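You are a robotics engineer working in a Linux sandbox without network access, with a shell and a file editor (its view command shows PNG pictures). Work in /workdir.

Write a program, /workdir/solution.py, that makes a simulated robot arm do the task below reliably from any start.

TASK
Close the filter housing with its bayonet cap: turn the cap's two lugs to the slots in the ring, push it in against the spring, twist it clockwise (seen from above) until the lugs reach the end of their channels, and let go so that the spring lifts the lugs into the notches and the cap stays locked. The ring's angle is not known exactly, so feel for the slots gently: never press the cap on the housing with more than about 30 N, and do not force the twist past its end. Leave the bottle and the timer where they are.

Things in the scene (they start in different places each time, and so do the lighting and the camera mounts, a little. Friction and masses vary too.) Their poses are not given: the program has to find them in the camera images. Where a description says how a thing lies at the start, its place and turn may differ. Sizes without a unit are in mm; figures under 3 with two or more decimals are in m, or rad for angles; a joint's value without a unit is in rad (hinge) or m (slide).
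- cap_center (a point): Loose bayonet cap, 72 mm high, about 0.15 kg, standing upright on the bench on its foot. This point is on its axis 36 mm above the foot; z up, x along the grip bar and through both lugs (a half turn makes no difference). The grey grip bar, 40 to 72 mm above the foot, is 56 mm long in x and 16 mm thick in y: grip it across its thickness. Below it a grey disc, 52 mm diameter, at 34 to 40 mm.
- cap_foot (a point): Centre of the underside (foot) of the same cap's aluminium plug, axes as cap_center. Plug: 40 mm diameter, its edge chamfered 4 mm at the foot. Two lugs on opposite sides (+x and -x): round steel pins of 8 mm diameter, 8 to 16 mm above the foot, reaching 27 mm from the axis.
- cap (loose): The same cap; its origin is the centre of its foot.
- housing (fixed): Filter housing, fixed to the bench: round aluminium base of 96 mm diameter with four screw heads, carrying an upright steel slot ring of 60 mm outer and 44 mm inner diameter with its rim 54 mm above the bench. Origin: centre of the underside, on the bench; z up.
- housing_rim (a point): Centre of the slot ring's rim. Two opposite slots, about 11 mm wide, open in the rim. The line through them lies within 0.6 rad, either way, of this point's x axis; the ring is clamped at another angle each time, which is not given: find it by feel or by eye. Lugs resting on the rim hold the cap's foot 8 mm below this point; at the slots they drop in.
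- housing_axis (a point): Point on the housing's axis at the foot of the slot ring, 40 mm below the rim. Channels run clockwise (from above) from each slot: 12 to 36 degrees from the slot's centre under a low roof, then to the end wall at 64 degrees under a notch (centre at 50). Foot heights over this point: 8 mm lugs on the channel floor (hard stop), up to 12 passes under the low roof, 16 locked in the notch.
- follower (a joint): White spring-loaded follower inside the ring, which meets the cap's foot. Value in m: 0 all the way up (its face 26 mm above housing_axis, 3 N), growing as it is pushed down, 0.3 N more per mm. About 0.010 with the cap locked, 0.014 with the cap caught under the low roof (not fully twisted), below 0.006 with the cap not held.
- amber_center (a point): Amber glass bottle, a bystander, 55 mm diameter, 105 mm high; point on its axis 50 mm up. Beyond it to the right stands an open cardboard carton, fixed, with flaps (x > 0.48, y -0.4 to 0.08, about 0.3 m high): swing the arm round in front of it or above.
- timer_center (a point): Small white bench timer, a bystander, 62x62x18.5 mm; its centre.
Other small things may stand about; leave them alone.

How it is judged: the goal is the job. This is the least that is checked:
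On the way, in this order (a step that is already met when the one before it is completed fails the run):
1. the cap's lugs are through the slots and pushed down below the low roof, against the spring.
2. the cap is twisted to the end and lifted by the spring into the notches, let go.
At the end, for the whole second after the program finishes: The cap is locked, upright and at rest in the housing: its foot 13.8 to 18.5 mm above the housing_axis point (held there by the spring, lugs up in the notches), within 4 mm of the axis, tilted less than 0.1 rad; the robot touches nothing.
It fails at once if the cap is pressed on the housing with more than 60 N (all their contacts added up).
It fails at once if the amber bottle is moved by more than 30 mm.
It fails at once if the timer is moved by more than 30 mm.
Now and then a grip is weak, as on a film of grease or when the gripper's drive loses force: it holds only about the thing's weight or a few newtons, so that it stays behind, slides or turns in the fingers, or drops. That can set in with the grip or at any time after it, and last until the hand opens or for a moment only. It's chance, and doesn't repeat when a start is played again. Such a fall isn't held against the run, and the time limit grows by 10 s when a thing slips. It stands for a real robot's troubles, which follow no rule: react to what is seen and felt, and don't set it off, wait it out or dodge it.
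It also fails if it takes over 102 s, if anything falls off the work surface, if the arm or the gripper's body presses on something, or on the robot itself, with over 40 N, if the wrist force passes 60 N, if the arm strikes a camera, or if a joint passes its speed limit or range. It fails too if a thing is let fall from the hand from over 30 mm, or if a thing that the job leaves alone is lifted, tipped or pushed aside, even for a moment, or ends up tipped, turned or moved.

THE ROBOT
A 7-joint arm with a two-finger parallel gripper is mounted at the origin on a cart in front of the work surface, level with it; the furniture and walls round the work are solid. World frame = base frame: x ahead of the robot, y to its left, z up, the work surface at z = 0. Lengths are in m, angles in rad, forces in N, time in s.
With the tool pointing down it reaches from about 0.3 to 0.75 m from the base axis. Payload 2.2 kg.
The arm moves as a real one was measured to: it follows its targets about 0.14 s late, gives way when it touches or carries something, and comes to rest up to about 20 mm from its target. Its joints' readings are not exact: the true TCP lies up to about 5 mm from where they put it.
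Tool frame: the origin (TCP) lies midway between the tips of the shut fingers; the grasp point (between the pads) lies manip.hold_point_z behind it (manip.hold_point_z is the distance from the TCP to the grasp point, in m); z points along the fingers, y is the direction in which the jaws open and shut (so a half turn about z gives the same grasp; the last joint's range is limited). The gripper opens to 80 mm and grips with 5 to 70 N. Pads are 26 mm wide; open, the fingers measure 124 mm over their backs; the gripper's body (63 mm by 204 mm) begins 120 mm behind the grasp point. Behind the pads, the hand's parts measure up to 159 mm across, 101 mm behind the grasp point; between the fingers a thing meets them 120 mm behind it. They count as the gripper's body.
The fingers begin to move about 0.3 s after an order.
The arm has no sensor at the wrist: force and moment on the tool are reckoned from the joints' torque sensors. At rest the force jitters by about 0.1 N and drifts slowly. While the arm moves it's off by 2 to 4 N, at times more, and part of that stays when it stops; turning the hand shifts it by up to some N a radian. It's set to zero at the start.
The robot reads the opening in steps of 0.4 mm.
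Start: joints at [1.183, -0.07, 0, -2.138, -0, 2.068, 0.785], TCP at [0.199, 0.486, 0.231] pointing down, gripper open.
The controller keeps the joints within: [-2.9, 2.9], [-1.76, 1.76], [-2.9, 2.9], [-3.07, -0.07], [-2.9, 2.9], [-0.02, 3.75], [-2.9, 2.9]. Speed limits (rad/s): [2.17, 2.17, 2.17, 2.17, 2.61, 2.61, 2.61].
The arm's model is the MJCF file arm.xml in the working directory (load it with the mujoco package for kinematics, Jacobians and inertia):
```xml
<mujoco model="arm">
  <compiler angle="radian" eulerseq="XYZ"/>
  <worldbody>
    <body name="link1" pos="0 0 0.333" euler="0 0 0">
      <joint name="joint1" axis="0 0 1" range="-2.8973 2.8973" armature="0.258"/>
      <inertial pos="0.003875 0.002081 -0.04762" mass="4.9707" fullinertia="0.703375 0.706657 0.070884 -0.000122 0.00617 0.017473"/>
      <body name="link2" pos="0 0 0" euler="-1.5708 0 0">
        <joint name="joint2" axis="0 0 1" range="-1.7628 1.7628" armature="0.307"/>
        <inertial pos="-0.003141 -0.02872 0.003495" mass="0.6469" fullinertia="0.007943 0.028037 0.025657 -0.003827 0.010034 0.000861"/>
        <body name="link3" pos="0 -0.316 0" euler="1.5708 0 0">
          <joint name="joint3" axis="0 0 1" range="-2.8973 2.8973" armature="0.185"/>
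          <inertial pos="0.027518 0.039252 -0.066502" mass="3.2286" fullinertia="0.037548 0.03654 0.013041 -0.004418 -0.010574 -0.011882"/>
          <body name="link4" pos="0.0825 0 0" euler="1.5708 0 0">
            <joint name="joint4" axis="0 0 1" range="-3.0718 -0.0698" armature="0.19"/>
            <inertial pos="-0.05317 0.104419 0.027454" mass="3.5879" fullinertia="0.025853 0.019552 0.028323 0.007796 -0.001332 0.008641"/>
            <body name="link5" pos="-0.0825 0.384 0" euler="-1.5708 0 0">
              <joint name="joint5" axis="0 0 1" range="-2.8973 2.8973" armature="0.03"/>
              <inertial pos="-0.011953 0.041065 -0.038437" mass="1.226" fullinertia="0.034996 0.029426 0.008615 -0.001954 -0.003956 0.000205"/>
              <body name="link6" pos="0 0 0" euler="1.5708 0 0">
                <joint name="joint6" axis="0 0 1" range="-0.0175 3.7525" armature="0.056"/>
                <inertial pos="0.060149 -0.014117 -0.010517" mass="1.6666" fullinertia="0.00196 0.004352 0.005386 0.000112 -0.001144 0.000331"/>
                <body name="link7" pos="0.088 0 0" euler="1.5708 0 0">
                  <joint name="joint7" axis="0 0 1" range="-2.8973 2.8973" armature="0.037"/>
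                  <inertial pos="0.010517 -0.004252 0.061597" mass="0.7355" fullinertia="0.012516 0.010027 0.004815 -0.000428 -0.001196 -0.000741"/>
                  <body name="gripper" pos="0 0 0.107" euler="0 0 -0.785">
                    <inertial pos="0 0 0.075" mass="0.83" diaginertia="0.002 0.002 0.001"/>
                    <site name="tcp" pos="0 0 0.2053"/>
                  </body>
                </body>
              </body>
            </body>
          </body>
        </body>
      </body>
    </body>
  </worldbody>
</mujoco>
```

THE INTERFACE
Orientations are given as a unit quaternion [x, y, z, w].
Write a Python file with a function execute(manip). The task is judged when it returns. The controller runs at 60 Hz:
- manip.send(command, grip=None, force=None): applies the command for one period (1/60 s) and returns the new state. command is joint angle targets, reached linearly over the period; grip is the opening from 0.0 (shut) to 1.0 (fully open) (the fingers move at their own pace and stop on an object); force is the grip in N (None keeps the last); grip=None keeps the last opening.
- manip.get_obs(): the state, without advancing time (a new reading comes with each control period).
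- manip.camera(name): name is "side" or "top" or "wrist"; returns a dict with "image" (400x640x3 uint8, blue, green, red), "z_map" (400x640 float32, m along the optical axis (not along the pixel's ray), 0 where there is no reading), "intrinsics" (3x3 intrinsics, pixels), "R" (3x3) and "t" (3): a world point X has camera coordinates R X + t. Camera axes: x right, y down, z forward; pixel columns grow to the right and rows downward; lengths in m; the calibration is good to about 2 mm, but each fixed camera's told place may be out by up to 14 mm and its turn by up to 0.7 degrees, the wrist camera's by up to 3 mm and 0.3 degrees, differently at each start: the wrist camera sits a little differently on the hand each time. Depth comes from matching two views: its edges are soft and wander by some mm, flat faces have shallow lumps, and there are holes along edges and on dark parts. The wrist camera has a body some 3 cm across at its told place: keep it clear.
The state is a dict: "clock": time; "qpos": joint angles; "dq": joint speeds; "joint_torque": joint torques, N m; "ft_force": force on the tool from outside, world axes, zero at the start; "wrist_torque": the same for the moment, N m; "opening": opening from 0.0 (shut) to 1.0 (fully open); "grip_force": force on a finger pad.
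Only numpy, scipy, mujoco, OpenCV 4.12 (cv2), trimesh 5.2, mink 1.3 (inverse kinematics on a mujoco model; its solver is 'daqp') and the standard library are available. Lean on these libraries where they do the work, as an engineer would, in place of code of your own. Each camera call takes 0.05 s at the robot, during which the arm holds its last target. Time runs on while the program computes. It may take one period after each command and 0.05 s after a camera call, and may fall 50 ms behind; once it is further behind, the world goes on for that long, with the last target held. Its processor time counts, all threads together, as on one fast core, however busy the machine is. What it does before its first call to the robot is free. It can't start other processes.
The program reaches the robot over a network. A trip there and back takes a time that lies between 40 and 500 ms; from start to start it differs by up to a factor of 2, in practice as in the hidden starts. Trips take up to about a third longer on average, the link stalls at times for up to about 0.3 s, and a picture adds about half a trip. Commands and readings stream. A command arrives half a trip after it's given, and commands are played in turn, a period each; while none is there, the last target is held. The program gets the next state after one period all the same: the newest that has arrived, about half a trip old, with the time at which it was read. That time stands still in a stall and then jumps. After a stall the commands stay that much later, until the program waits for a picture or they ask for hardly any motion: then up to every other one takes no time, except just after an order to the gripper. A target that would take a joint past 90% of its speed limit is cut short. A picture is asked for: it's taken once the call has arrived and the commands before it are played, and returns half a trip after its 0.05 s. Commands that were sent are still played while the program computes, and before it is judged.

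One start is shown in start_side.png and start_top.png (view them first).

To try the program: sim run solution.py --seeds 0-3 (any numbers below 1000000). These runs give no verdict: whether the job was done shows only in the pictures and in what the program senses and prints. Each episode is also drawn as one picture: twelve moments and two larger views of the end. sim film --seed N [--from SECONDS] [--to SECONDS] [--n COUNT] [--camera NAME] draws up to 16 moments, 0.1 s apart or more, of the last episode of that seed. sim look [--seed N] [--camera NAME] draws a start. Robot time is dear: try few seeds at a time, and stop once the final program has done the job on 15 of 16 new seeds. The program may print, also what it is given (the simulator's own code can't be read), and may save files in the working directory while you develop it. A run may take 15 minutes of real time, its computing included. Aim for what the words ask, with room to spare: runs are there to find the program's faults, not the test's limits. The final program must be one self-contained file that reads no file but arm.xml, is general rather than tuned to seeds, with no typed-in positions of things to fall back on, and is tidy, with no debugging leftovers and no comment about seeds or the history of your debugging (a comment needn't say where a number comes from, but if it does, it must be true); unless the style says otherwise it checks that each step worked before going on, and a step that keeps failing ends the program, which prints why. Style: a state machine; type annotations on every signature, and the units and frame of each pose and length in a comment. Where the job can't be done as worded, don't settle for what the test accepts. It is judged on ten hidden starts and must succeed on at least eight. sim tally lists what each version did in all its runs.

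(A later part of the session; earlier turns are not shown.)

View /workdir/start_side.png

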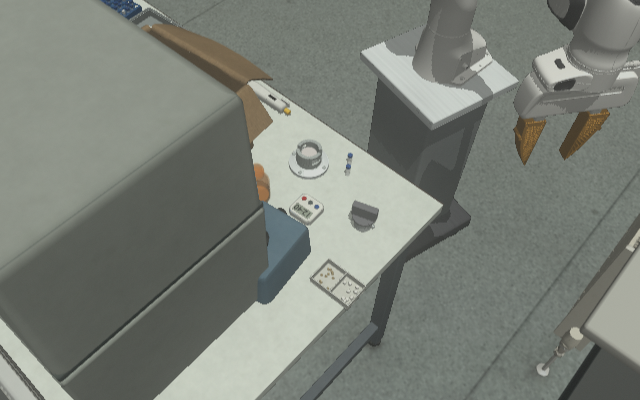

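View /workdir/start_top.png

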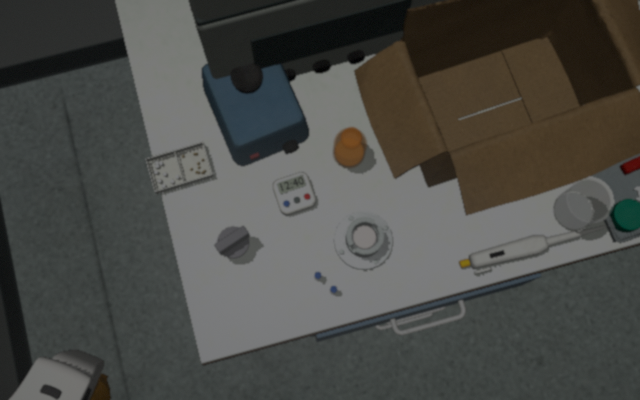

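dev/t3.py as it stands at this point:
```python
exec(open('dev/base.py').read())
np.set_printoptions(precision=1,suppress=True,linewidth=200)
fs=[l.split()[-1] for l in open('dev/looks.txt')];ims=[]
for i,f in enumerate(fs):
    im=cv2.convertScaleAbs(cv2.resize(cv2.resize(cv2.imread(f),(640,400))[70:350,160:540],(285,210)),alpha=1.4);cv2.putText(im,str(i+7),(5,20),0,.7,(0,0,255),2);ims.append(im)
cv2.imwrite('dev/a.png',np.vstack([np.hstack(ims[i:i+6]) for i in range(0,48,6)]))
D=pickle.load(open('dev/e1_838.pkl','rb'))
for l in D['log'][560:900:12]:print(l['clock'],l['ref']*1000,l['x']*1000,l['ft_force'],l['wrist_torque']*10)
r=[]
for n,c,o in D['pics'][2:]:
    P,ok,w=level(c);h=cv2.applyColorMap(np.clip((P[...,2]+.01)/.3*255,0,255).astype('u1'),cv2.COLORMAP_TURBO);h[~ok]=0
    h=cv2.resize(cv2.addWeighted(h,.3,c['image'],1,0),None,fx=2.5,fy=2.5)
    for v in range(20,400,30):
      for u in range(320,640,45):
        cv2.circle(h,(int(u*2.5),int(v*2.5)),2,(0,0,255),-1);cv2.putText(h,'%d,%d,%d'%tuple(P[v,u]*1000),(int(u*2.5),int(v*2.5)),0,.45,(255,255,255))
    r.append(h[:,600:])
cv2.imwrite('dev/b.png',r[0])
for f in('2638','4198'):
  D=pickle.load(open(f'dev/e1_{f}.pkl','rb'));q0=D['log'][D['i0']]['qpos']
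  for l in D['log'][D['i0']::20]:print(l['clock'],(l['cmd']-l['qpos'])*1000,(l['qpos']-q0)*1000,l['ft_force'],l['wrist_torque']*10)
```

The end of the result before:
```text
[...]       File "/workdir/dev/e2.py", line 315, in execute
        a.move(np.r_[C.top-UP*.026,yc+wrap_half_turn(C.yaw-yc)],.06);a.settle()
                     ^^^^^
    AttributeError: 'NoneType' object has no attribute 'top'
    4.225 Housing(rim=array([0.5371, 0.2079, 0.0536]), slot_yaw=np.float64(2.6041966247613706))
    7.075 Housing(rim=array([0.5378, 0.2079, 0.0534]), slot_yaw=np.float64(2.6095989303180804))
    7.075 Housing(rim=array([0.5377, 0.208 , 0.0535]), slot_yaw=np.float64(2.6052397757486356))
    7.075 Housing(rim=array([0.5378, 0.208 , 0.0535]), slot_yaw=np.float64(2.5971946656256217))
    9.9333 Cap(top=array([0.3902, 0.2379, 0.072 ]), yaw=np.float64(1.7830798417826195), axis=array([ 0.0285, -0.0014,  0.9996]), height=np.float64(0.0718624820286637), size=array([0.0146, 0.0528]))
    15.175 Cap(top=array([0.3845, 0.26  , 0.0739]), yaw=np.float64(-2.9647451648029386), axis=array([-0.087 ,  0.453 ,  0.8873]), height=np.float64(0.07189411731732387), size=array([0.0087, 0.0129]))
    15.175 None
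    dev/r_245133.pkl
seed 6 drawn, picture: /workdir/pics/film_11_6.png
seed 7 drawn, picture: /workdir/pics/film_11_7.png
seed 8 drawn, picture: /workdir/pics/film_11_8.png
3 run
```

```bash
cd /workdir; cat > dev/lg.py <<'E'
import pickle,sys,numpy as np
np.set_printoptions(precision=1,suppress=True,linewidth=220,floatmode='fixed')
L,P=pickle.load(open(f'dev/r_{sys.argv[1]}.pkl','rb'));a,b,n=map(float,sys.argv[2:5])
for l in [l for l in L if a<=l['clock']<=b][::int(n)]:
    print('%.2f'%l['clock'],l['goal'][:4]*1e3,'e',(l['pose']-np.r_[l['goal'],0,0][:6])*1e3,'t',np.round(l['trim']*1e3).astype(int),'F',l['ft_force'],'%.2f %.2f g %.1f %.0f'%(l['wrist_torque'][2],l['joint_torque'][6],l['opening']*80,l['grip_force']))
E
cat > dev/pv.py <<'E'
import sys,pickle
exec(open('dev/p1.py').read())
r=[]
for s in sys.argv[1:]:
    n,ii=s.split(':');L,P=pickle.load(open(f'dev/r_{n}.pkl','rb'))
    for i in ii.split(','):
        v=View(P[int(i)][1]);h=cv2.applyColorMap(np.clip((v.height+.01)/.18*255,0,255).astype('u1'),cv2.COLORMAP_TURBO);h[~v.valid]=0
        r.append(np.hstack([cv2.resize(x[90:350,200:470],None,fx=1.7,fy=1.7) for x in(cv2.convertScaleAbs(v.frame['image'],alpha=1.4),h)]))
if len(r)%2:r.append(r[0]*0)
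cv2.imwrite('dev/a.png',np.vstack([np.hstack(r[i:i+2]) for i in range(0,len(r),2)]))
E
python dev/lg.py 163587 0 6 9;python dev/lg.py 245133 2 15 12; python dev/pv.py 190814:2,-1 245133:-3,-1
```

View /workdir/dev/a.png

```text
0.17 [ 198.4  485.6  230.6 1183.0] e [-0.0 -0.0 -0.0 -0.0  1.1  0.0] t [0 0 0 0 0 0] F [ 0.0 -0.1  0.0] -0.01 0.04 g 80.1 0
0.36 [ 200.4  482.1  230.0 1178.1] e [-2.1  3.5  0.6  4.9  1.1  0.0] t [0 0 0 0 0 0] F [ 0.0  0.0 -0.0] 0.01 -0.02 g 80.1 0
0.51 [ 206.6  471.7  228.3 1163.6] e [-8.4 13.6  2.0 19.4  1.8  0.0] t [ 0  0  0  0 -1  0] F [-0.2  0.1 -0.1] -0.01 -0.05 g 80.1 0
0.66 [ 216.7  454.8  225.4 1139.9] e [-16.7  27.7   2.7  38.0   6.6   0.0] t [ 0  0  0  0 -2  0] F [-0.9  0.4  1.9] -0.06 -0.14 g 79.4 0
0.81 [ 230.3  431.8  221.5 1107.9] e [-23.1  41.7   1.7  50.5  17.2   0.1] t [ 0  0  0  0 -5  0] F [-1.6  0.7  0.7] -0.19 -0.59 g 66.9 0
0.95 [ 247.0  403.7  216.8 1068.6] e [-28.7  55.9   1.9  61.5  22.7   0.2] t [  0   0   0   0 -11   0] F [-2.3  1.0  0.1] -0.30 -0.72 g 52.9 0
0.95 [ 266.3  371.4  211.3 1023.3] e [-47.9  88.3   7.4 106.7  22.7   0.2] t [  0   0   0   0 -12   0] F [-2.3  1.0  0.1] -0.30 -0.72 g 52.9 0
1.26 [287.4 335.9 205.3 973.6] e [-44.0  84.1   8.6 103.3  17.8   1.3] t [  0   0   0   0 -14   0] F [0.1 0.3 0.2] -0.03 -0.51 g 44.0 0
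1.41 [309.7 298.4 198.9 921.2] e [-64.3 113.8  14.6 144.5  13.6   1.2] t [  0  -1   0   0 -19  -1] F [-2.3  2.0  0.8] -0.11 -0.58 g 44.0 0
1.55 [332.4 260.1 192.4 867.7] e [-73.4 130.5  16.0 164.3  15.3   1.6] t [  2  -3   0  -4 -23  -1] F [-2.0  2.1 -0.3] -0.14 -0.59 g 44.0 0
1.70 [354.8 222.5 186.1 815.1] e [-71.4 132.5  15.9 168.6  15.8   2.8] t [  4  -5   0 -10 -28  -2] F [-0.6  0.7 -0.3] -0.10 -0.54 g 44.0 0
1.85 [376.1 186.7 180.0 765.0] e [-67.9 128.0  15.9 166.0  11.7   4.0] t [  6  -6   0 -16 -32  -3] F [-0.3  0.7  1.0] -0.03 -0.43 g 44.0 0
2.01 [395.6 153.9 174.4 719.2] e [-62.5 117.0  15.3 153.3   4.9   3.8] t [  7  -8   0 -22 -35  -4] F [-0.3 -0.5 -0.0] -0.08 -0.46 g 44.0 0
2.15 [412.6 125.3 169.6 679.2] e [-57.6 106.7  14.4 139.3  -2.2   2.5] t [  9 -10   0 -27 -35  -5] F [ 0.4  1.3 -0.3] 0.09 -0.40 g 44.0 0
2.31 [426.6 101.8 165.6 646.3] e [-48.3  88.2  12.7 113.0 -10.5  -0.1] t [ 10 -12   0 -31 -34  -5] F [ 0.1  0.4 -0.2] -0.04 -0.43 g 44.0 0
2.44 [437.1  84.2 162.6 621.6] e [-42.0  72.5  13.5  90.4 -19.5  -3.6] t [ 11 -14   0 -32 -29  -5] F [-0.0 -0.9  0.0] -0.00 -0.41 g 44.0 0
2.60 [443.7  73.0 160.7 606.0] e [-32.0  48.7  12.6  56.3 -28.1  -8.0] t [ 12 -15  -1 -32 -23  -3] F [-0.2 -0.5  0.2] -0.09 -0.56 g 44.0 0
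2.76 [446.3  68.7 160.0 600.1] e [-21.9  24.1   7.4  20.5 -29.5  -9.8] t [ 13 -15  -3 -32 -14  -1] F [-1.1 -1.4  0.2] -0.19 -0.64 g 44.0 0
2.91 [446.3  68.7 160.0 600.0] e [-11.1   3.7   3.0  -9.0 -25.6  -9.0] t [ 15 -15  -3 -31  -7   2] F [0.0 0.3 1.3] -0.01 -0.34 g 44.0 0
3.06 [446.3  68.7 160.0 600.0] e [ -2.0 -10.0  -0.4 -28.6 -19.4  -6.8] t [ 15 -14  -3 -26   0   4] F [1.1 0.1 0.4] 0.14 -0.24 g 44.0 0
3.22 [446.3  68.7 160.0 600.0] e [  5.0 -16.1  -3.5 -38.9 -13.7  -4.5] t [ 15 -12  -3 -17   5   6] F [ 0.8 -0.5  0.8] 0.10 -0.34 g 44.0 0
3.35 [446.3  68.7 160.0 600.0] e [  8.9 -16.1  -5.2 -40.0 -10.8  -3.3] t [ 13 -11  -1  -9   9   7] F [ 0.3 -1.9 -0.0] 0.07 -0.33 g 44.0 0
3.51 [446.3  68.7 160.0 600.0] e [ 11.8 -15.8  -6.0 -37.8  -8.6  -2.4] t [12 -9  0  0 11  8] F [ 0.5 -1.4  0.4] 0.09 -0.28 g 44.0 0
3.65 [446.3  68.7 160.0 600.0] e [ 12.3 -15.2  -5.8 -31.9  -4.3  -0.6] t [10 -7  2  8 13  9] F [ 0.2 -2.2 -0.5] 0.04 -0.47 g 44.0 0
3.79 [446.3  68.7 160.0 600.0] e [ 11.5 -14.1  -5.0 -24.6  -0.1   0.9] t [ 9 -6  3 15 14  9] F [-0.1 -2.1 -0.2] 0.02 -0.36 g 44.0 0
3.96 [446.3  68.7 160.0 600.0] e [ 10.4 -12.5  -4.2 -15.6   4.7   2.7] t [ 7 -4  5 21 13  8] F [ 0.8 -1.0 -1.8] 0.16 -0.21 g 44.0 0
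4.11 [446.3  68.7 160.0 600.0] e [  9.6 -10.7  -3.6  -7.0   7.9   4.2] t [ 5 -3  6 24 11  7] F [ 1.0 -1.7 -0.3] 0.20 -0.24 g 44.0 0
4.24 [446.3  68.7 160.0 600.0] e [ 8.9 -8.8 -3.3 -0.2  9.8  5.2] t [ 4 -1  6 25  9  6] F [ 1.6 -2.2 -0.3] 0.30 0.00 g 44.0 0
4.38 [446.3  68.7 160.0 600.0] e [ 8.3 -6.9 -3.4  4.9 10.8  5.7] t [ 2  0  7 24  7  5] F [ 1.0 -2.1 -0.6] 0.22 -0.14 g 44.0 0
4.55 [446.3  68.7 160.0 600.0] e [ 7.9 -4.7 -3.4  9.9 11.0  5.8] t [ 0  2  8 22  3  3] F [ 0.9 -2.7 -0.2] 0.19 -0.29 g 44.0 0
4.71 [446.3  68.7 160.0 600.0] e [ 7.8 -2.9 -2.9 13.8 10.2  5.4] t [-1  3  9 19  0  1] F [ 0.2 -3.0 -0.8] 0.06 -0.13 g 44.0 0
4.85 [446.3  68.7 160.0 600.0] e [ 7.8 -1.2 -1.5 17.3  8.2  4.4] t [-3  4 10 14 -2  0] F [ 0.2 -1.8 -0.8] 0.04 -0.05 g 44.0 0
4.99 [446.3  68.7 160.0 600.0] e [ 7.8  0.1  0.6 20.2  5.6  3.1] t [-5  4 10  8 -4 -1] F [-0.8 -2.3 -0.9] -0.13 0.01 g 44.0 0
5.15 [446.3  68.7 160.0 600.0] e [ 7.0  0.9  2.3 22.2  2.9  1.7] t [-7  4 10  2 -6 -2] F [ 0.1 -1.7 -1.3] 0.02 0.28 g 44.0 0
2.00 [481.5 222.6 168.6 671.0] e [-46.7  30.6   9.8  64.6 -15.6  -2.6] t [  0   0   0   0 -14   0] F [-1.5  2.8  0.5] -0.31 -0.70 g 44.0 0
2.19 [505.1 200.8 163.4 628.5] e [-40.7  22.0   6.8  48.3 -10.7  -2.2] t [ 0  0  0  0 -9  1] F [-2.1  3.0 -1.1] -0.31 -0.61 g 44.0 0
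2.20 [518.2 188.5 160.6 604.6] e [-52.7  33.2   9.4  69.9 -10.4  -2.1] t [ 0  0  0  0 -8  1] F [-0.8  2.9 -0.1] -0.30 -0.69 g 44.0 0
2.59 [520.8 186.2 160.0 600.0] e [-22.6  11.6   0.1  23.6  -2.5  -0.9] t [ 0  0  0  0 -7  1] F [-2.6  3.0  0.7] -0.21 -0.41 g 44.0 0
2.80 [520.8 186.2 160.0 600.0] e [-13.4   4.2  -0.1   4.7  -5.2  -1.7] t [ 2  0  0  0 -6  2] F [-0.7  2.6  0.3] -0.23 -0.60 g 44.0 0
3.00 [520.8 186.2 160.0 600.0] e [-6.1 -3.1 -1.7 -9.6 -4.8 -1.7] t [ 4  0  0  1 -5  2] F [-0.8  2.0 -0.8] -0.23 -0.62 g 44.0 0
3.20 [520.8 186.2 160.0 600.0] e [ -3.4  -2.7  -2.3 -10.4  -5.2  -1.9] t [ 6  1  1  5 -3  3] F [-1.6  2.9  0.4] -0.25 -0.66 g 44.0 0
3.40 [520.8 186.2 160.0 600.0] e [-0.8 -1.8 -1.8 -9.4 -7.5 -2.5] t [7 2 2 9 0 3] F [-2.2  2.0 -0.1] -0.16 -0.54 g 44.0 0
3.60 [520.8 186.2 160.0 600.0] e [  2.2  -0.7  -1.1  -6.1 -10.1  -3.3] t [ 6  3  3 12  3  5] F [-1.5  1.4 -0.9] -0.11 -0.55 g 44.0 0
3.80 [520.8 186.2 160.0 600.0] e [ 3.6 -0.2 -0.6 -2.5 -8.2 -2.8] t [ 5  3  3 14  7  6] F [-0.9  2.6 -0.8] -0.22 -0.64 g 44.0 0
4.00 [520.8 186.2 160.0 600.0] e [ 3.8 -0.2 -0.1  0.1 -4.5 -1.9] t [ 4  3  3 15 10  7] F [-0.9  2.2 -0.9] -0.18 -0.60 g 44.0 0
4.19 [520.8 186.2 160.0 600.0] e [ 3.0 -0.4  0.2  1.5 -0.8 -0.9] t [ 3  3  3 14 11  7] F [-1.1  2.8 -1.3] -0.24 -0.54 g 44.0 0
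4.72 [520.8 187.5 157.5 552.1] e [ 1.6 -1.9  2.4 50.2  3.6  0.3] t [ 2  3  3 14 10  7] F [-0.6  2.9 -0.3] -0.24 -0.50 g 44.0 0
4.93 [520.6 192.3 148.4 380.6] e [  1.7  -6.8  11.1 203.9   4.2   0.4] t [ 1  4  3 13  8  7] F [-0.4  2.6  1.1] -0.20 0.24 g 44.0 0
5.12 [520.4 199.5 134.9 124.9] e [ -0.1 -12.5  20.0 329.5  12.1   1.0] t [ 1  4  3 13  5  7] F [-0.1  2.7  1.0] -0.24 0.16 g 44.0 0
5.32 [ 520.2  207.3  120.3 -153.4] e [  0.2 -13.6  24.3 389.4  13.2  -1.7] t [ 1  4  3 13  0  7] F [-1.0  1.2  0.8] -0.07 0.26 g 44.0 0
5.54 [ 520.0  213.9  107.9 -387.1] e [  0.7 -10.2  19.3 329.7   7.8  -3.6] t [ 1  4  3 13 -4  8] F [-0.6  4.8  0.2] -0.30 -0.03 g 44.0 0
5.74 [ 519.9  217.6  100.9 -520.0] e [  0.2  -6.2  12.3 221.3   3.7  -3.1] t [ 1  4  3 13 -6  9] F [-0.8  4.7  0.4] -0.20 0.01 g 44.0 0
5.94 [ 519.9  218.1  100.0 -537.4] e [-0.1 -1.9  4.5 83.3  2.0 -2.3] t [ 1  4  3 13 -7 10] F [0.0 5.2 1.8] -0.24 -0.05 g 44.0 0
6.13 [ 519.9  218.1  100.0 -537.4] e [ 0.2 -0.8  2.4 37.6  1.1 -1.4] t [ 1  4  3 13 -7 11] F [0.1 4.1 0.7] -0.17 0.21 g 44.0 0
6.34 [ 519.9  218.1  100.0 -537.4] e [ 0.7 -0.7  2.5 29.7  0.2 -0.2] t [ 1  4  2  3 -8 11] F [-0.3  4.9  0.5] -0.16 0.21 g 44.0 0
6.54 [ 519.9  218.1  100.0 -537.4] e [ 0.8 -0.6  2.4 21.2 -0.3  0.4] t [ 0  4  1 -8 -7 11] F [-0.0  4.2  0.3] -0.16 0.24 g 44.0 0
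6.74 [ 519.9  218.1  100.0 -537.4] e [ 0.5 -0.7  1.8 10.7 -0.5  0.6] t [  0   4   0 -14  -7  11] F [0.2 4.9 0.1] -0.19 0.16 g 44.0 0
6.94 [ 519.9  218.1  100.0 -537.4] e [ 0.1 -0.9  1.1  3.0 -0.4  0.5] t [  0   5   0 -17  -7  11] F [ 1.1  5.2 -0.4] -0.26 0.11 g 44.0 0
7.69 [ 519.9  218.1  101.7 -537.4] e [-0.4 -0.5 -1.3 -2.0 -0.3  0.3] t [  0   5  -1 -17  -7  11] F [0.4 5.2 0.2] -0.22 0.15 g 44.0 0
7.92 [ 519.9  218.1  122.7 -537.4] e [ -0.4  -0.5 -22.3  -2.0  -0.3   0.3] t [  0   5  -1 -16  -7  11] F [0.4 5.2 0.2] -0.22 0.23 g 44.0 0
8.11 [ 519.9  218.1  146.3 -537.4] e [  2.4   0.7 -41.4  -2.0  -4.0   5.4] t [  0   5  -1 -16  -6  10] F [-1.4  4.9 -1.3] -0.04 0.32 g 44.0 0
8.31 [ 516.1  218.7  150.0 -537.4] e [  8.9   1.4 -22.9  -1.8  -6.3   8.5] t [ -2   5  -1 -15  -4   7] F [-0.6  5.7 -0.2] -0.13 0.23 g 44.0 0
8.52 [ 488.0  222.8  150.0 -537.4] e [35.4 -2.3 -6.3 -0.8 -8.0 10.8] t [ -3   5  -1 -14  -1   3] F [-0.4  6.1 -0.3] -0.17 0.14 g 44.0 0
8.72 [ 442.9  229.4  150.0 -537.4] e [66.5 -4.6 -7.9 -0.9 -0.9  1.3] t [ -4   5   1 -14   1   0] F [ 2.4  5.8 -0.4] -0.32 0.13 g 44.0 0
8.91 [ 398.6  235.9  150.0 -537.4] e [ 73.1  -2.4 -10.3  -0.3  11.1 -17.0] t [ -4   5   4 -14  -1   3] F [ 1.7  6.2 -0.5] -0.31 0.03 g 44.0 0
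9.12 [ 372.5  239.7  150.0 -537.4] e [ 48.0   3.3  -4.9   1.5  13.9 -25.1] t [ -4   4   6 -14  -7  12] F [ 0.8  5.9 -0.9] -0.29 0.06 g 44.0 0
9.32 [ 369.9  240.0  150.0 -537.4] e [ 12.4   6.6   0.6   2.5   7.9 -16.6] t [ -4   3   7 -15 -11  20] F [-0.2  6.4  0.0] -0.27 0.04 g 44.0 0
9.52 [ 369.9  240.0  150.0 -537.4] e [-1.5  3.6  3.4  2.3  0.6 -2.4] t [ -4   1   6 -16 -13  24] F [-1.0  7.1 -1.1] -0.24 0.16 g 44.0 0
9.69 [ 369.9  240.0  150.0 -537.4] e [-3.3  2.4  2.4  2.2 -2.1  3.3] t [ -3   0   5 -16 -12  24] F [ 0.4  7.1 -0.4] -0.29 0.11 g 44.0 0
9.91 [ 369.9  240.0  150.0 -537.4] e [-3.5  1.7  1.1  0.9 -2.4  4.4] t [ -2  -1   5 -17 -11  22] F [0.3 6.8 0.4] -0.28 0.01 g 44.0 0
10.31 [ 370.1  240.0  149.3 -508.3] e [ -2.8   0.3   1.7 -32.1  -2.2   4.6] t [  0  -1   4 -16 -10  20] F [-1.0  6.8  0.3] -0.17 -0.05 g 44.0 0
10.51 [ 371.0  239.9  147.0 -412.0] e [  -3.6    0.4    4.0 -119.4   -2.3    4.6] t [  1  -1   4 -15  -9  18] F [-0.9  6.5  0.5] -0.17 -0.56 g 44.0 0
10.70 [ 372.3  239.8  143.3 -254.0] e [  -4.4    0.2    7.8 -203.5   -3.2    5.4] t [  1  -2   3 -15  -8  16] F [-0.9  6.5 -0.2] -0.21 -0.67 g 44.0 0
10.91 [374.2 239.6 138.3 -43.7] e [  -4.6   -1.5   11.5 -268.5   -5.1    6.2] t [  2  -1   3 -15  -7  14] F [-0.5  5.9  0.0] -0.30 -0.73 g 44.0 0
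11.02 [376.4 239.4 132.4 206.3] e [  -5.6   -2.1   15.3 -417.7   -5.4    5.3] t [  2  -1   2 -15  -6  13] F [-0.9  7.0  1.5] -0.35 -0.76 g 44.0 0
11.29 [378.8 239.1 125.9 481.2] e [  -5.8   -3.3   13.2 -473.2   -1.8    1.1] t [  2  -1   2 -15  -5  12] F [-1.3  5.1  0.5] -0.28 -0.60 g 44.0 0
11.51 [381.3 238.8 119.1 764.5] e [  -7.7   -2.9   16.5 -600.9   -0.5    0.2] t [  3   1   1 -13  -5  12] F [-2.0  3.4  1.3] -0.20 -0.53 g 44.0 0
11.71 [ 383.7  238.6  112.6 1039.4] e [  -7.9   -3.5   17.7 -618.5    0.4   -0.0] t [ 4  2  0 -2 -5 12] F [-1.4  3.4  0.9] -0.28 -0.56 g 44.0 0
11.91 [ 385.9  238.4  106.7 1289.4] e [  -8.0   -4.0   15.5 -587.0    3.3    0.5] t [ 6  3 -1 10 -6 12] F [-1.0  1.7  1.1] -0.17 -0.39 g 44.0 0
12.10 [ 387.8  238.2  101.7 1499.7] e [  -7.5   -3.5   12.6 -524.2    6.0    2.7] t [ 7  5 -2 22 -7 12] F [-1.3  1.0  0.2] -0.13 -0.43 g 44.0 0
12.31 [ 389.1  238.0   98.0 1657.7] e [  -5.3   -1.9    8.6 -406.1    7.3    6.2] t [  8   6  -2  33 -10  10] F [0.9 0.3 1.3] 0.04 -0.27 g 44.0 0
12.51 [ 390.0  237.9   95.7 1754.0] e [  -2.7   -0.2    4.8 -274.8    6.9    9.2] t [  8   7  -2  39 -13   7] F [ 0.5 -0.8  0.7] 0.09 -0.16 g 44.0 0
12.71 [ 390.2  237.9   95.0 1783.1] e [   0.0    1.1    1.1 -127.7    5.3   10.5] t [  8   6  -2  41 -15   3] F [ 2.2 -0.2  0.1] 0.19 -0.14 g 44.0 0
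12.91 [ 390.2  237.9   95.0 1783.1] e [  1.9   1.7  -1.6 -14.6   3.5   9.5] t [  8   6  -2  41 -17  -1] F [1.4 1.4 0.5] 0.07 -0.23 g 44.0 0
13.09 [ 390.2  237.9   95.0 1783.1] e [ 3.0  1.9 -2.3 27.9  2.2  6.9] t [  7   5  -1  36 -18  -4] F [ 1.6  0.2 -0.7] 0.13 -0.32 g 44.0 0
13.31 [ 390.2  237.9   95.0 1783.1] e [ 4.1  2.4 -2.0 36.8  1.0  3.3] t [  6   5  -1  27 -19  -5] F [ 2.3  0.3 -1.3] 0.16 -0.20 g 44.0 0
13.51 [ 390.2  237.9   95.0 1783.1] e [ 4.7  2.6 -1.8 36.5  0.4  1.6] t [  4   4   0  15 -19  -6] F [ 2.3 -0.3 -0.9] 0.19 -0.00 g 44.0 0
13.71 [ 390.2  237.9   95.0 1783.1] e [ 4.9  2.4 -1.8 34.1 -0.7  1.7] t [  2   3   1   3 -19  -7] F [ 2.2  0.3 -0.8] 0.15 0.18 g 44.0 0
13.91 [ 390.2  237.9   95.0 1783.1] e [ 4.9  2.3 -1.9 31.4 -2.1  2.2] t [  1   2   1  -8 -18  -8] F [ 2.2  1.0 -0.8] 0.14 0.39 g 44.0 0
14.10 [ 390.2  237.9   95.0 1783.1] e [ 4.1  1.6 -2.6 25.8 -2.1  4.1] t [ -1   1   2 -19 -17  -9] F [ 2.5  1.4 -0.4] 0.15 0.46 g 44.0 0
14.31 [ 390.2  237.9   95.0 1783.1] e [ 3.0  1.0 -3.7 13.4 -1.6  5.6] t [ -3   0   3 -27 -17 -11] F [ 2.9  0.9 -0.2] 0.20 0.55 g 44.0 0
14.51 [ 390.2  237.9   95.0 1783.1] e [ 2.2  0.5 -4.4  1.6 -1.2  6.4] t [ -4   0   5 -31 -16 -13] F [ 3.7  0.9 -0.1] 0.28 0.62 g 44.0 0
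14.71 [ 390.2  237.9   95.0 1783.1] e [ 1.4  0.0 -3.5 -6.3 -1.6  5.2] t [ -4   0   7 -30 -16 -16] F [ 3.8  0.3 -0.8] 0.28 0.65 g 44.0 0
14.91 [ 390.2  237.9   95.0 1783.1] e [ 0.8 -0.3 -1.6 -9.7 -2.8  1.9] t [ -5   0   7 -28 -15 -17] F [ 3.0  0.7 -2.2] 0.22 0.61 g 44.0 0
```

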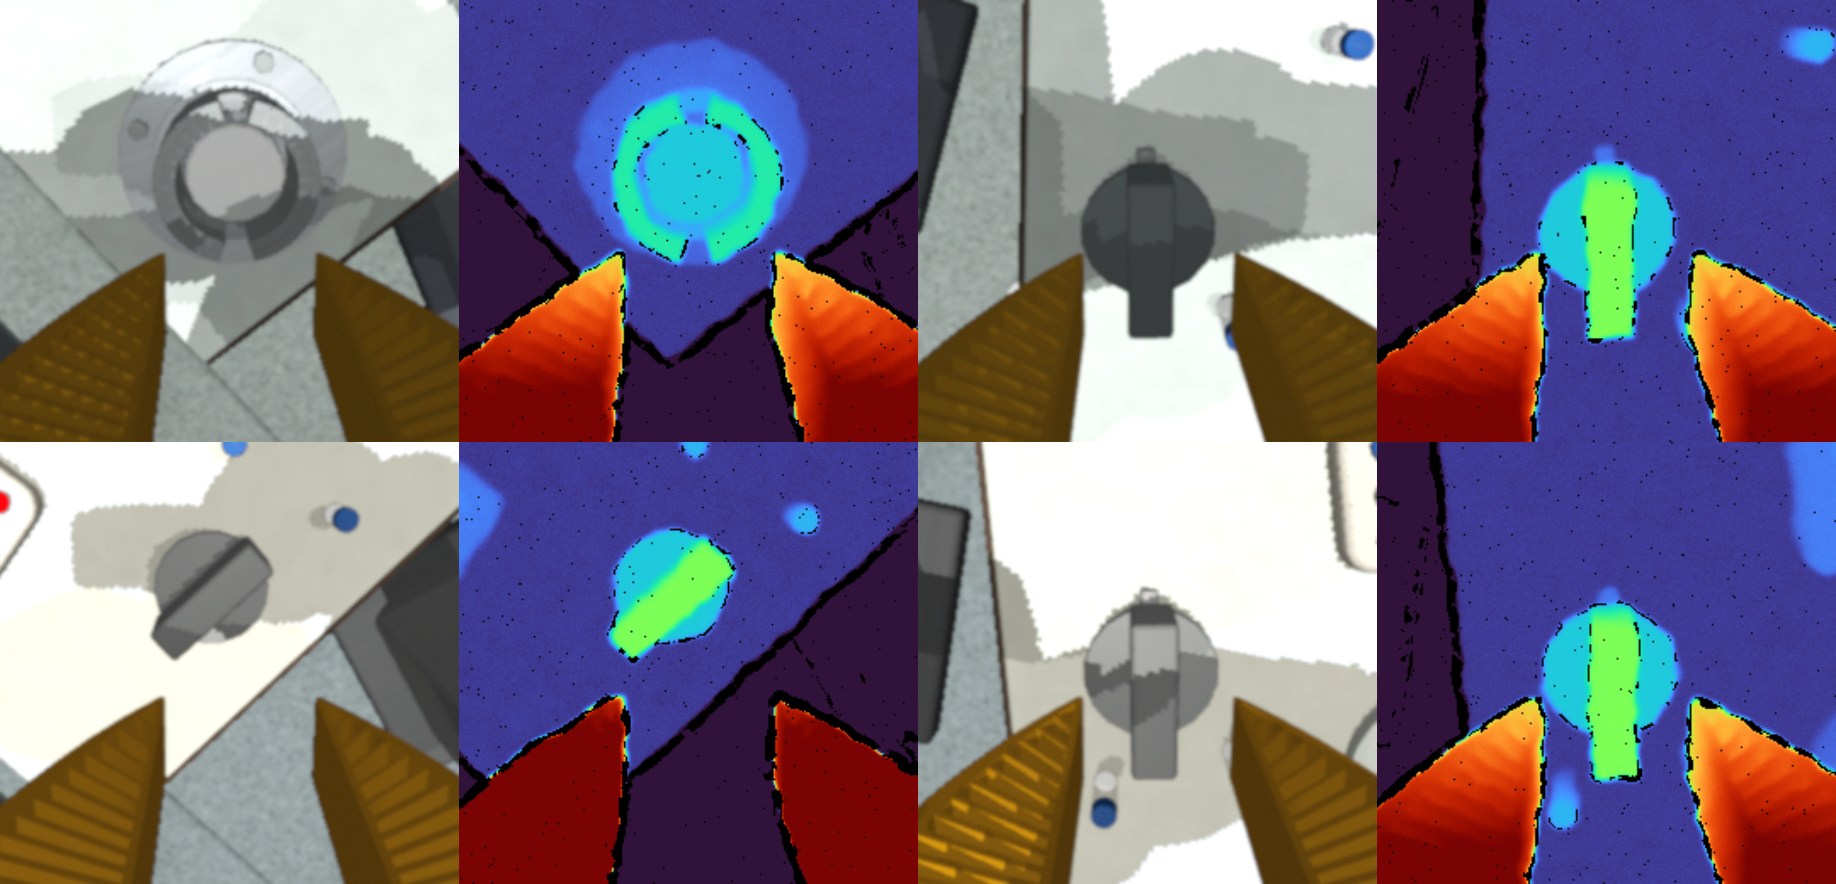

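```bash
cd /workdir; cat > dev/id.py <<'E'
import pickle,numpy as np,mujoco
from scipy.optimize import least_squares
from scipy.signal import savgol_filter as sg
np.set_printoptions(precision=2,suppress=True,linewidth=200)
M=mujoco.MjModel.from_xml_path('arm.xml');d=mujoco.MjData(M);S=[]
for f in('2638','4198','4034','838'):
    L=pickle.load(open(f'dev/e1_{f}.pkl','rb'))['log'];g=lambda k:np.array([l[k] for l in L])
    q,dq,c,t,jt=g('qpos'),g('dq'),g('cmd'),g('clock'),g('joint_torque');J=[];T=[];Z=[]
    for i in range(len(q)):
        d.qpos[:]=q[i];d.qvel[:]=0;mujoco.mj_forward(M,d);j=np.zeros((6,7));mujoco.mj_jacSite(M,d,j[:3],j[3:],0);J.append(j);T.append(jt[i]-d.qfrc_bias);Z.append(d.site_xmat[0].reshape(3,3)[:,2].copy())
    T=np.array(T)+M.dof_armature*sg(dq,9,2,deriv=1,delta=1/60,axis=0)
    print(f,'stalls',(np.diff(t)==0).sum(),np.sort(np.diff(t))[-8:])
    S.append((q,dq,c,np.array(J),T,np.array(Z)))
def res(p,show=False):
    out=[]
    for s,(q,dq,c,J,T,Z) in enumerate(S):
        n=np.arange(len(q));e=np.stack([np.interp(n-p[19+s],n,c[:,j]) for j in range(7)],1)-q
        J=J.copy();J[:,:3]+=np.cross(J[:,3:],-p[18]*Z[:,:,None],axis=1)
        w=np.repeat(p[7:9],3)*np.einsum('nij,nj->ni',J,e)-np.repeat(p[16:18],3)*np.einsum('nij,nj->ni',J,dq)
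        tau=p[:7]*e-p[9:16]*dq+np.einsum('nij,ni->nj',J,w)-T;F=[]
        for j in range(7):
            k=abs(dq[:,j])>.008;A=np.c_[np.sign(dq[k,j]),np.ones(k.sum())];x=np.linalg.lstsq(A,tau[k,j],rcond=None)[0];out.append(tau[k,j]-A@x);F.append([*x,out[-1].std()])
        if show:print(np.array(F).T)
    return np.concatenate(out)
p0=np.array([40,30,50,25,35,25,10,400,15,4,6,5,5,3,2,1,37,2,.2,5,5,5,5.])
def full(x):return np.r_[p0[:7],x]
r=least_squares(lambda x:res(full(x)),p0[7:],loss='soft_l1',f_scale=.1,x_scale=p0[7:]);print(full(r.x));res(full(r.x),1)
E
python dev/id.py
```

```text
2638 stalls 75 [0.08 0.09 0.12 0.2  0.23 0.24 0.24 0.26]
4198 stalls 108 [0.16 0.19 0.23 0.23 0.28 0.29 0.31 0.32]
4034 stalls 74 [0.09 0.11 0.15 0.23 0.28 0.3  0.32 0.39]
838 stalls 50 [0.04 0.07 0.1  0.11 0.17 0.19 0.21 0.36]
[ 40.    30.    50.    25.    35.    25.    10.   244.23   6.41  11.49   5.71  19.34   8.25   4.6    3.46   1.22  14.87   1.88   0.16   9.73  17.38  11.32   4.37]
[[-0.73 -0.33 -0.87 -0.31 -0.36 -0.06 -0.21]
 [ 0.6   0.11  0.54  0.23  0.14  0.3   0.03]
 [ 0.46  0.6   0.4   0.45  0.09  0.26  0.12]]
[[-0.83 -0.92 -0.57 -0.6  -0.54 -0.16 -0.33]
 [-1.32  0.41 -1.31 -0.66 -0.64 -0.16 -0.23]
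 [ 1.14  0.97  0.8   0.98  0.19  0.28  0.17]]
[[-0.63 -0.48 -0.52 -0.34 -0.65  0.03 -0.27]
 [-0.88  0.19 -0.96 -0.53 -0.54 -0.3  -0.13]
 [ 0.35  0.64  0.48  0.93  0.26  0.55  0.2 ]]
[[-0.63 -0.03 -0.53 -0.35 -0.19 -0.1  -0.06]
 [-0.35  0.96 -0.19 -1.06 -0.03 -0.24  0.02]
 [ 0.63  0.91  0.64  0.71  0.06  0.24  0.15]]
```

```bash
cd /workdir; cat > dev/id2.py <<'E'
exec(open('dev/id.py').read().split('def res')[0])
from scipy.ndimage import maximum_filter1d as mx
def res(p,show=False):
    out=[]
    for s,(q,dq,c,J,T,Z) in enumerate(S):
        slow=(mx(abs(np.gradient(c,axis=0)).max(1)*60,51,origin=25)<.02)
        n=np.arange(len(q));e=np.stack([np.interp(n-7,n,c[:,j]) for j in range(7)],1)-q
        J=J.copy();J[:,:3]+=np.cross(J[:,3:],-p[18]*Z[:,:,None],axis=1)
        w=np.repeat(p[7:9],3)*np.einsum('nij,nj->ni',J,e)-np.repeat(p[16:18],3)*np.einsum('nij,nj->ni',J,dq)
        tau=p[:7]*e-p[9:16]*dq+np.einsum('nij,ni->nj',J,w)-T;F=[]
        for j in range(7):
            k=(abs(dq[:,j])>.005)&slow;A=np.c_[np.sign(dq[k,j]),np.ones(k.sum())];x=np.linalg.lstsq(A,tau[k,j],rcond=None)[0];out.append(tau[k,j]-A@x);F.append([*x,out[-1].std()])
        if show:print(np.array(F).T)
    return np.concatenate(out)
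p0=np.array([40,30,50,25,35,25,10,400,15,4,6,5,5,3,2,1,37,2,.2053]);res(p0,1)
I=[0,1,2,3,4,5,6,7,8,18]
def full(x):p=p0.copy();p[I]=x;return p
r=least_squares(lambda x:np.r_[res(full(x)),100*(x[7]-400)],p0[I],loss='soft_l1',f_scale=.05,x_scale=p0[I]);print(full(r.x));res(full(r.x),1)
E
python dev/id2.py
```

```text
2638 stalls 75 [0.08 0.09 0.12 0.2  0.23 0.24 0.24 0.26]
4198 stalls 108 [0.16 0.19 0.23 0.23 0.28 0.29 0.31 0.32]
4034 stalls 74 [0.09 0.11 0.15 0.23 0.28 0.3  0.32 0.39]
838 stalls 50 [0.04 0.07 0.1  0.11 0.17 0.19 0.21 0.36]
[[-0.33  0.33 -0.32 -0.3  -0.15 -0.06 -0.02]
 [ 0.71 -0.33  0.66  0.59  0.14  0.29  0.02]
 [ 0.25  0.28  0.32  0.3   0.09  0.18  0.06]]
[[ 0.32 -0.12  0.38  0.1  -0.19  0.13 -0.18]
 [-1.22 -0.38 -1.2  -0.03 -0.62 -0.1  -0.21]
 [ 0.59  0.39  0.56  0.3   0.22  0.19  0.1 ]]
[[-0.06 -0.18  0.01 -0.08 -0.4  -0.06 -0.22]
 [-0.84  0.01 -0.81 -0.89 -0.53 -0.66 -0.04]
 [ 0.28  0.21  0.3   0.32  0.26  0.23  0.1 ]]
[[-0.44 -0.25 -0.37 -0.3  -0.01 -0.13  0.01]
 [-0.3   0.25 -0.26 -0.52  0.01 -0.15  0.1 ]
 [ 0.33  0.17  0.37  0.27  0.06  0.11  0.06]]
[-148.8   -82.26   20.17    4.41  -29.82    2.56    6.2   400.      2.77    4.      6.      5.      5.      3.      2.      1.     37.      2.      0.19]
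[[-1.63 -1.88 -0.43 -0.68 -1.79 -0.37 -0.12]
 [ 0.48  1.88  0.57  0.58  0.1   0.3   0.12]
 [ 0.26  0.22  0.3   0.31  0.09  0.17  0.05]]
[[-1.   -3.    0.31 -0.48 -1.88 -0.26 -0.42]
 [-1.56  0.74 -1.17 -0.04 -0.56 -0.08 -0.25]
 [ 0.33  0.19  0.46  0.29  0.19  0.18  0.1 ]]
[[-1.43 -3.21 -0.05 -0.49 -2.06 -0.39 -0.47]
 [-1.15  1.17 -0.87 -0.92 -0.5  -0.6  -0.08]
 [ 0.24  0.28  0.22  0.29  0.26  0.24  0.1 ]]
[[-1.67 -2.56 -0.42 -0.62 -0.79 -0.42 -0.24]
 [-0.45  2.56 -0.3  -0.51  0.79 -0.12  0.06]
 [ 0.33  0.12  0.33  0.28  0.06  0.1   0.06]]
```

```bash
cd /workdir; sed -i 's/,J,w)-T;F/,J,w);F/; s/enumerate(S):/enumerate(S[:3]):/' dev/id2.py; python dev/id2.py; python - <<'E'
exec(open('dev/id.py').read().split('def res')[0])
q,dq,c,J,T,Z=S[0]
for i in range(len(q)-540,len(q),24):
    e=c[i-6]-q[i];print(np.array([40,30,50,25,35,25,10])*e+J[i].T@(np.repeat([400,15],3)*(J[i]@e)),T[i],(np.sign(dq[i])*(abs(dq[i])>.004)).astype(int))
E
```

```text
2638 stalls 75 [0.08 0.09 0.12 0.2  0.23 0.24 0.24 0.26]
4198 stalls 108 [0.16 0.19 0.23 0.23 0.28 0.29 0.31 0.32]
4034 stalls 74 [0.09 0.11 0.15 0.23 0.28 0.3  0.32 0.39]
838 stalls 50 [0.04 0.07 0.1  0.11 0.17 0.19 0.21 0.36]
[[ 1.07  1.44  0.99  0.92  1.13  0.54  0.16]
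 [ 0.19 -1.44  0.19  0.73  0.04  0.07 -0.16]
 [ 0.17  0.08  0.13  0.06  0.03  0.03  0.  ]]
[[ 1.71  1.52  1.65  0.92  1.22  0.62  0.39]
 [ 0.23 -1.58  0.15  0.83 -0.02  0.08  0.07]
 [ 0.58  0.15  0.5   0.13  0.11  0.08  0.01]]
[[ 1.21  1.51  1.12  0.95  1.15  0.57  0.39]
 [ 0.32 -1.22  0.31  0.7   0.01  0.02  0.07]
 [ 0.23  0.09  0.21  0.09  0.05  0.05  0.  ]]
[-227.23  -28.08   20.33   23.05  -10.25    5.44    2.14  400.      4.43    4.      6.      5.      5.      3.      2.      1.     37.      2.      0.23]
[[-0.88  0.37  0.81  0.74 -0.14  0.18  0.04]
 [-0.09 -0.37  0.11  0.72  0.    0.11 -0.04]
 [ 0.06  0.05  0.16  0.07  0.01  0.01  0.  ]]
[[-0.35  0.17  1.44  0.68 -0.12  0.17  0.1 ]
 [-0.24 -1.01  0.19  0.79  0.02  0.12  0.02]
 [ 0.14  0.05  0.41  0.1   0.01  0.03  0.01]]
[[-0.86  0.07  0.98  0.76 -0.14  0.19  0.11]
 [-0.09 -0.63  0.27  0.69  0.01  0.09  0.02]
 [ 0.06  0.03  0.18  0.09  0.01  0.02  0.01]]
2638 stalls 75 [0.08 0.09 0.12 0.2  0.23 0.24 0.24 0.26]
4198 stalls 108 [0.16 0.19 0.23 0.23 0.28 0.29 0.31 0.32]
4034 stalls 74 [0.09 0.11 0.15 0.23 0.28 0.3  0.32 0.39]
838 stalls 50 [0.04 0.07 0.1  0.11 0.17 0.19 0.21 0.36]
[-0.67 -1.73  0.91  0.9  -0.18 -0.66 -0.31] [-1.49 -2.01 -0.01  0.94 -0.5  -0.81 -0.32] [0 0 0 0 0 0 0]
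[ 0.34 -1.85  1.8   1.64  0.36 -0.12 -0.26] [-0.9  -1.93  0.48  1.11 -0.08 -0.62 -0.24] [0 0 1 0 0 0 0]
[ 0.93 -1.77  1.92  2.23  0.88  0.44 -0.08] [ 0.22 -1.04  1.12  0.73  0.65 -0.49 -0.01] [0 0 1 1 0 0 0]
[ 1.59 -1.42  2.15  2.43  1.42  0.82  0.08] [ 0.97 -1.04  1.36  1.43  1.06 -0.08  0.18] [0 0 1 1 0 0 0]
[ 2.26 -1.09  2.38  2.66  1.97  1.22  0.25] [ 1.2  -0.23  1.16  1.27  1.27  0.37  0.25] [0 0 1 1 0 0 0]
[ 2.61 -0.75  2.41  2.86  2.11  1.57  0.37] [1.09 0.05 0.9  1.42 1.05 0.41 0.48] [1 0 1 1 1 1 0]
[ 0.6  -0.41  0.4   1.87  1.22  0.88  0.43] [-0.29  0.28 -0.45  0.84  0.86  0.12  0.42] [0 0 0 0 0 0 0]
[-0.87 -0.26 -0.95  0.89  0.46  0.17  0.37] [-1.72 -0.14 -1.65  0.67  0.22 -0.15  0.22] [ 0  0 -1  0  0  0  0]
[-1.35 -0.11 -1.23 -0.08 -0.06 -0.55  0.19] [-2.02  0.37 -1.89 -0.73 -0.04 -0.79  0.13] [-1  0 -1  0  0  0  0]
[-1.42 -0.1  -1.3  -0.79 -0.51 -1.02 -0.02] [-1.84 -0.11 -1.73 -0.46 -0.5  -0.55 -0.13] [-1  0 -1  0  0 -1  0]
[-1.66 -0.36 -1.53 -1.05 -0.99 -1.14 -0.2 ] [-1.81 -0.44 -1.62 -0.65 -0.95 -0.59 -0.27] [-1  0 -1 -1  0 -1  0]
[-1.97 -0.73 -1.83 -1.15 -1.46 -1.25 -0.32] [-2.44 -0.06 -2.19 -1.86 -1.21 -1.05 -0.33] [-1  0 -1 -1  0 -1 -1]
[-2.02 -1.16 -1.87 -1.14 -1.8  -1.27 -0.32] [-1.8  -1.27 -1.64 -0.97 -1.35 -0.79 -0.34] [-1  0 -1 -1  0 -1 -1]
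[-2.06 -1.55 -1.92 -1.19 -1.9  -1.35 -0.32] [-2.1  -2.04 -1.94 -0.8  -1.55 -0.9  -0.5 ] [-1  0 -1 -1 -1 -1 -1]
[-2.05 -1.93 -1.91 -1.24 -1.9  -1.44 -0.32] [-1.56 -2.55 -1.34 -1.01 -1.3  -0.9  -0.33] [-1  0 -1 -1 -1 -1 -1]
[-2.04 -2.08 -1.89 -1.29 -1.91 -1.48 -0.32] [-1.63 -2.25 -1.54 -0.61 -1.36 -0.65 -0.39] [-1 -1 -1 -1 -1 -1 -1]
[-0.12 -2.16  0.04 -0.26 -0.99 -0.69 -0.3 ] [-0.81 -2.54 -0.7  -0.37 -1.15 -0.57 -0.42] [0 0 0 0 0 0 0]
[ 1.29 -2.32  1.32  0.72 -0.24  0.04 -0.24] [ 0.77 -2.34  0.71  0.19 -0.6  -0.12 -0.22] [0 0 1 0 0 0 0]
[ 1.62 -2.48  1.45  1.7   0.25  0.77 -0.05] [ 0.74 -2.32  0.74  0.67 -0.18  0.18  0.13] [1 0 1 0 0 0 0]
[ 1.89 -2.48  1.72  2.4   0.74  1.23  0.13] [ 0.81 -2.4   0.71  1.38  0.07  0.36  0.14] [1 0 1 0 0 1 0]
[ 2.04 -2.24  1.86  2.65  1.2   1.32  0.32] [ 1.44 -2.    1.32  1.98  0.66  0.58  0.39] [1 0 1 0 0 1 0]
[ 1.33 -1.88  1.15  2.23  1.13  1.05  0.45] [ 0.74 -1.5   0.55  1.02  0.7   0.18  0.45] [0 0 0 0 0 0 0]
[ 1.33 -1.88  1.15  2.23  1.13  1.04  0.45] [ 0.72 -1.38  0.55  0.89  0.58  0.07  0.48] [0 0 0 0 0 0 0]
```

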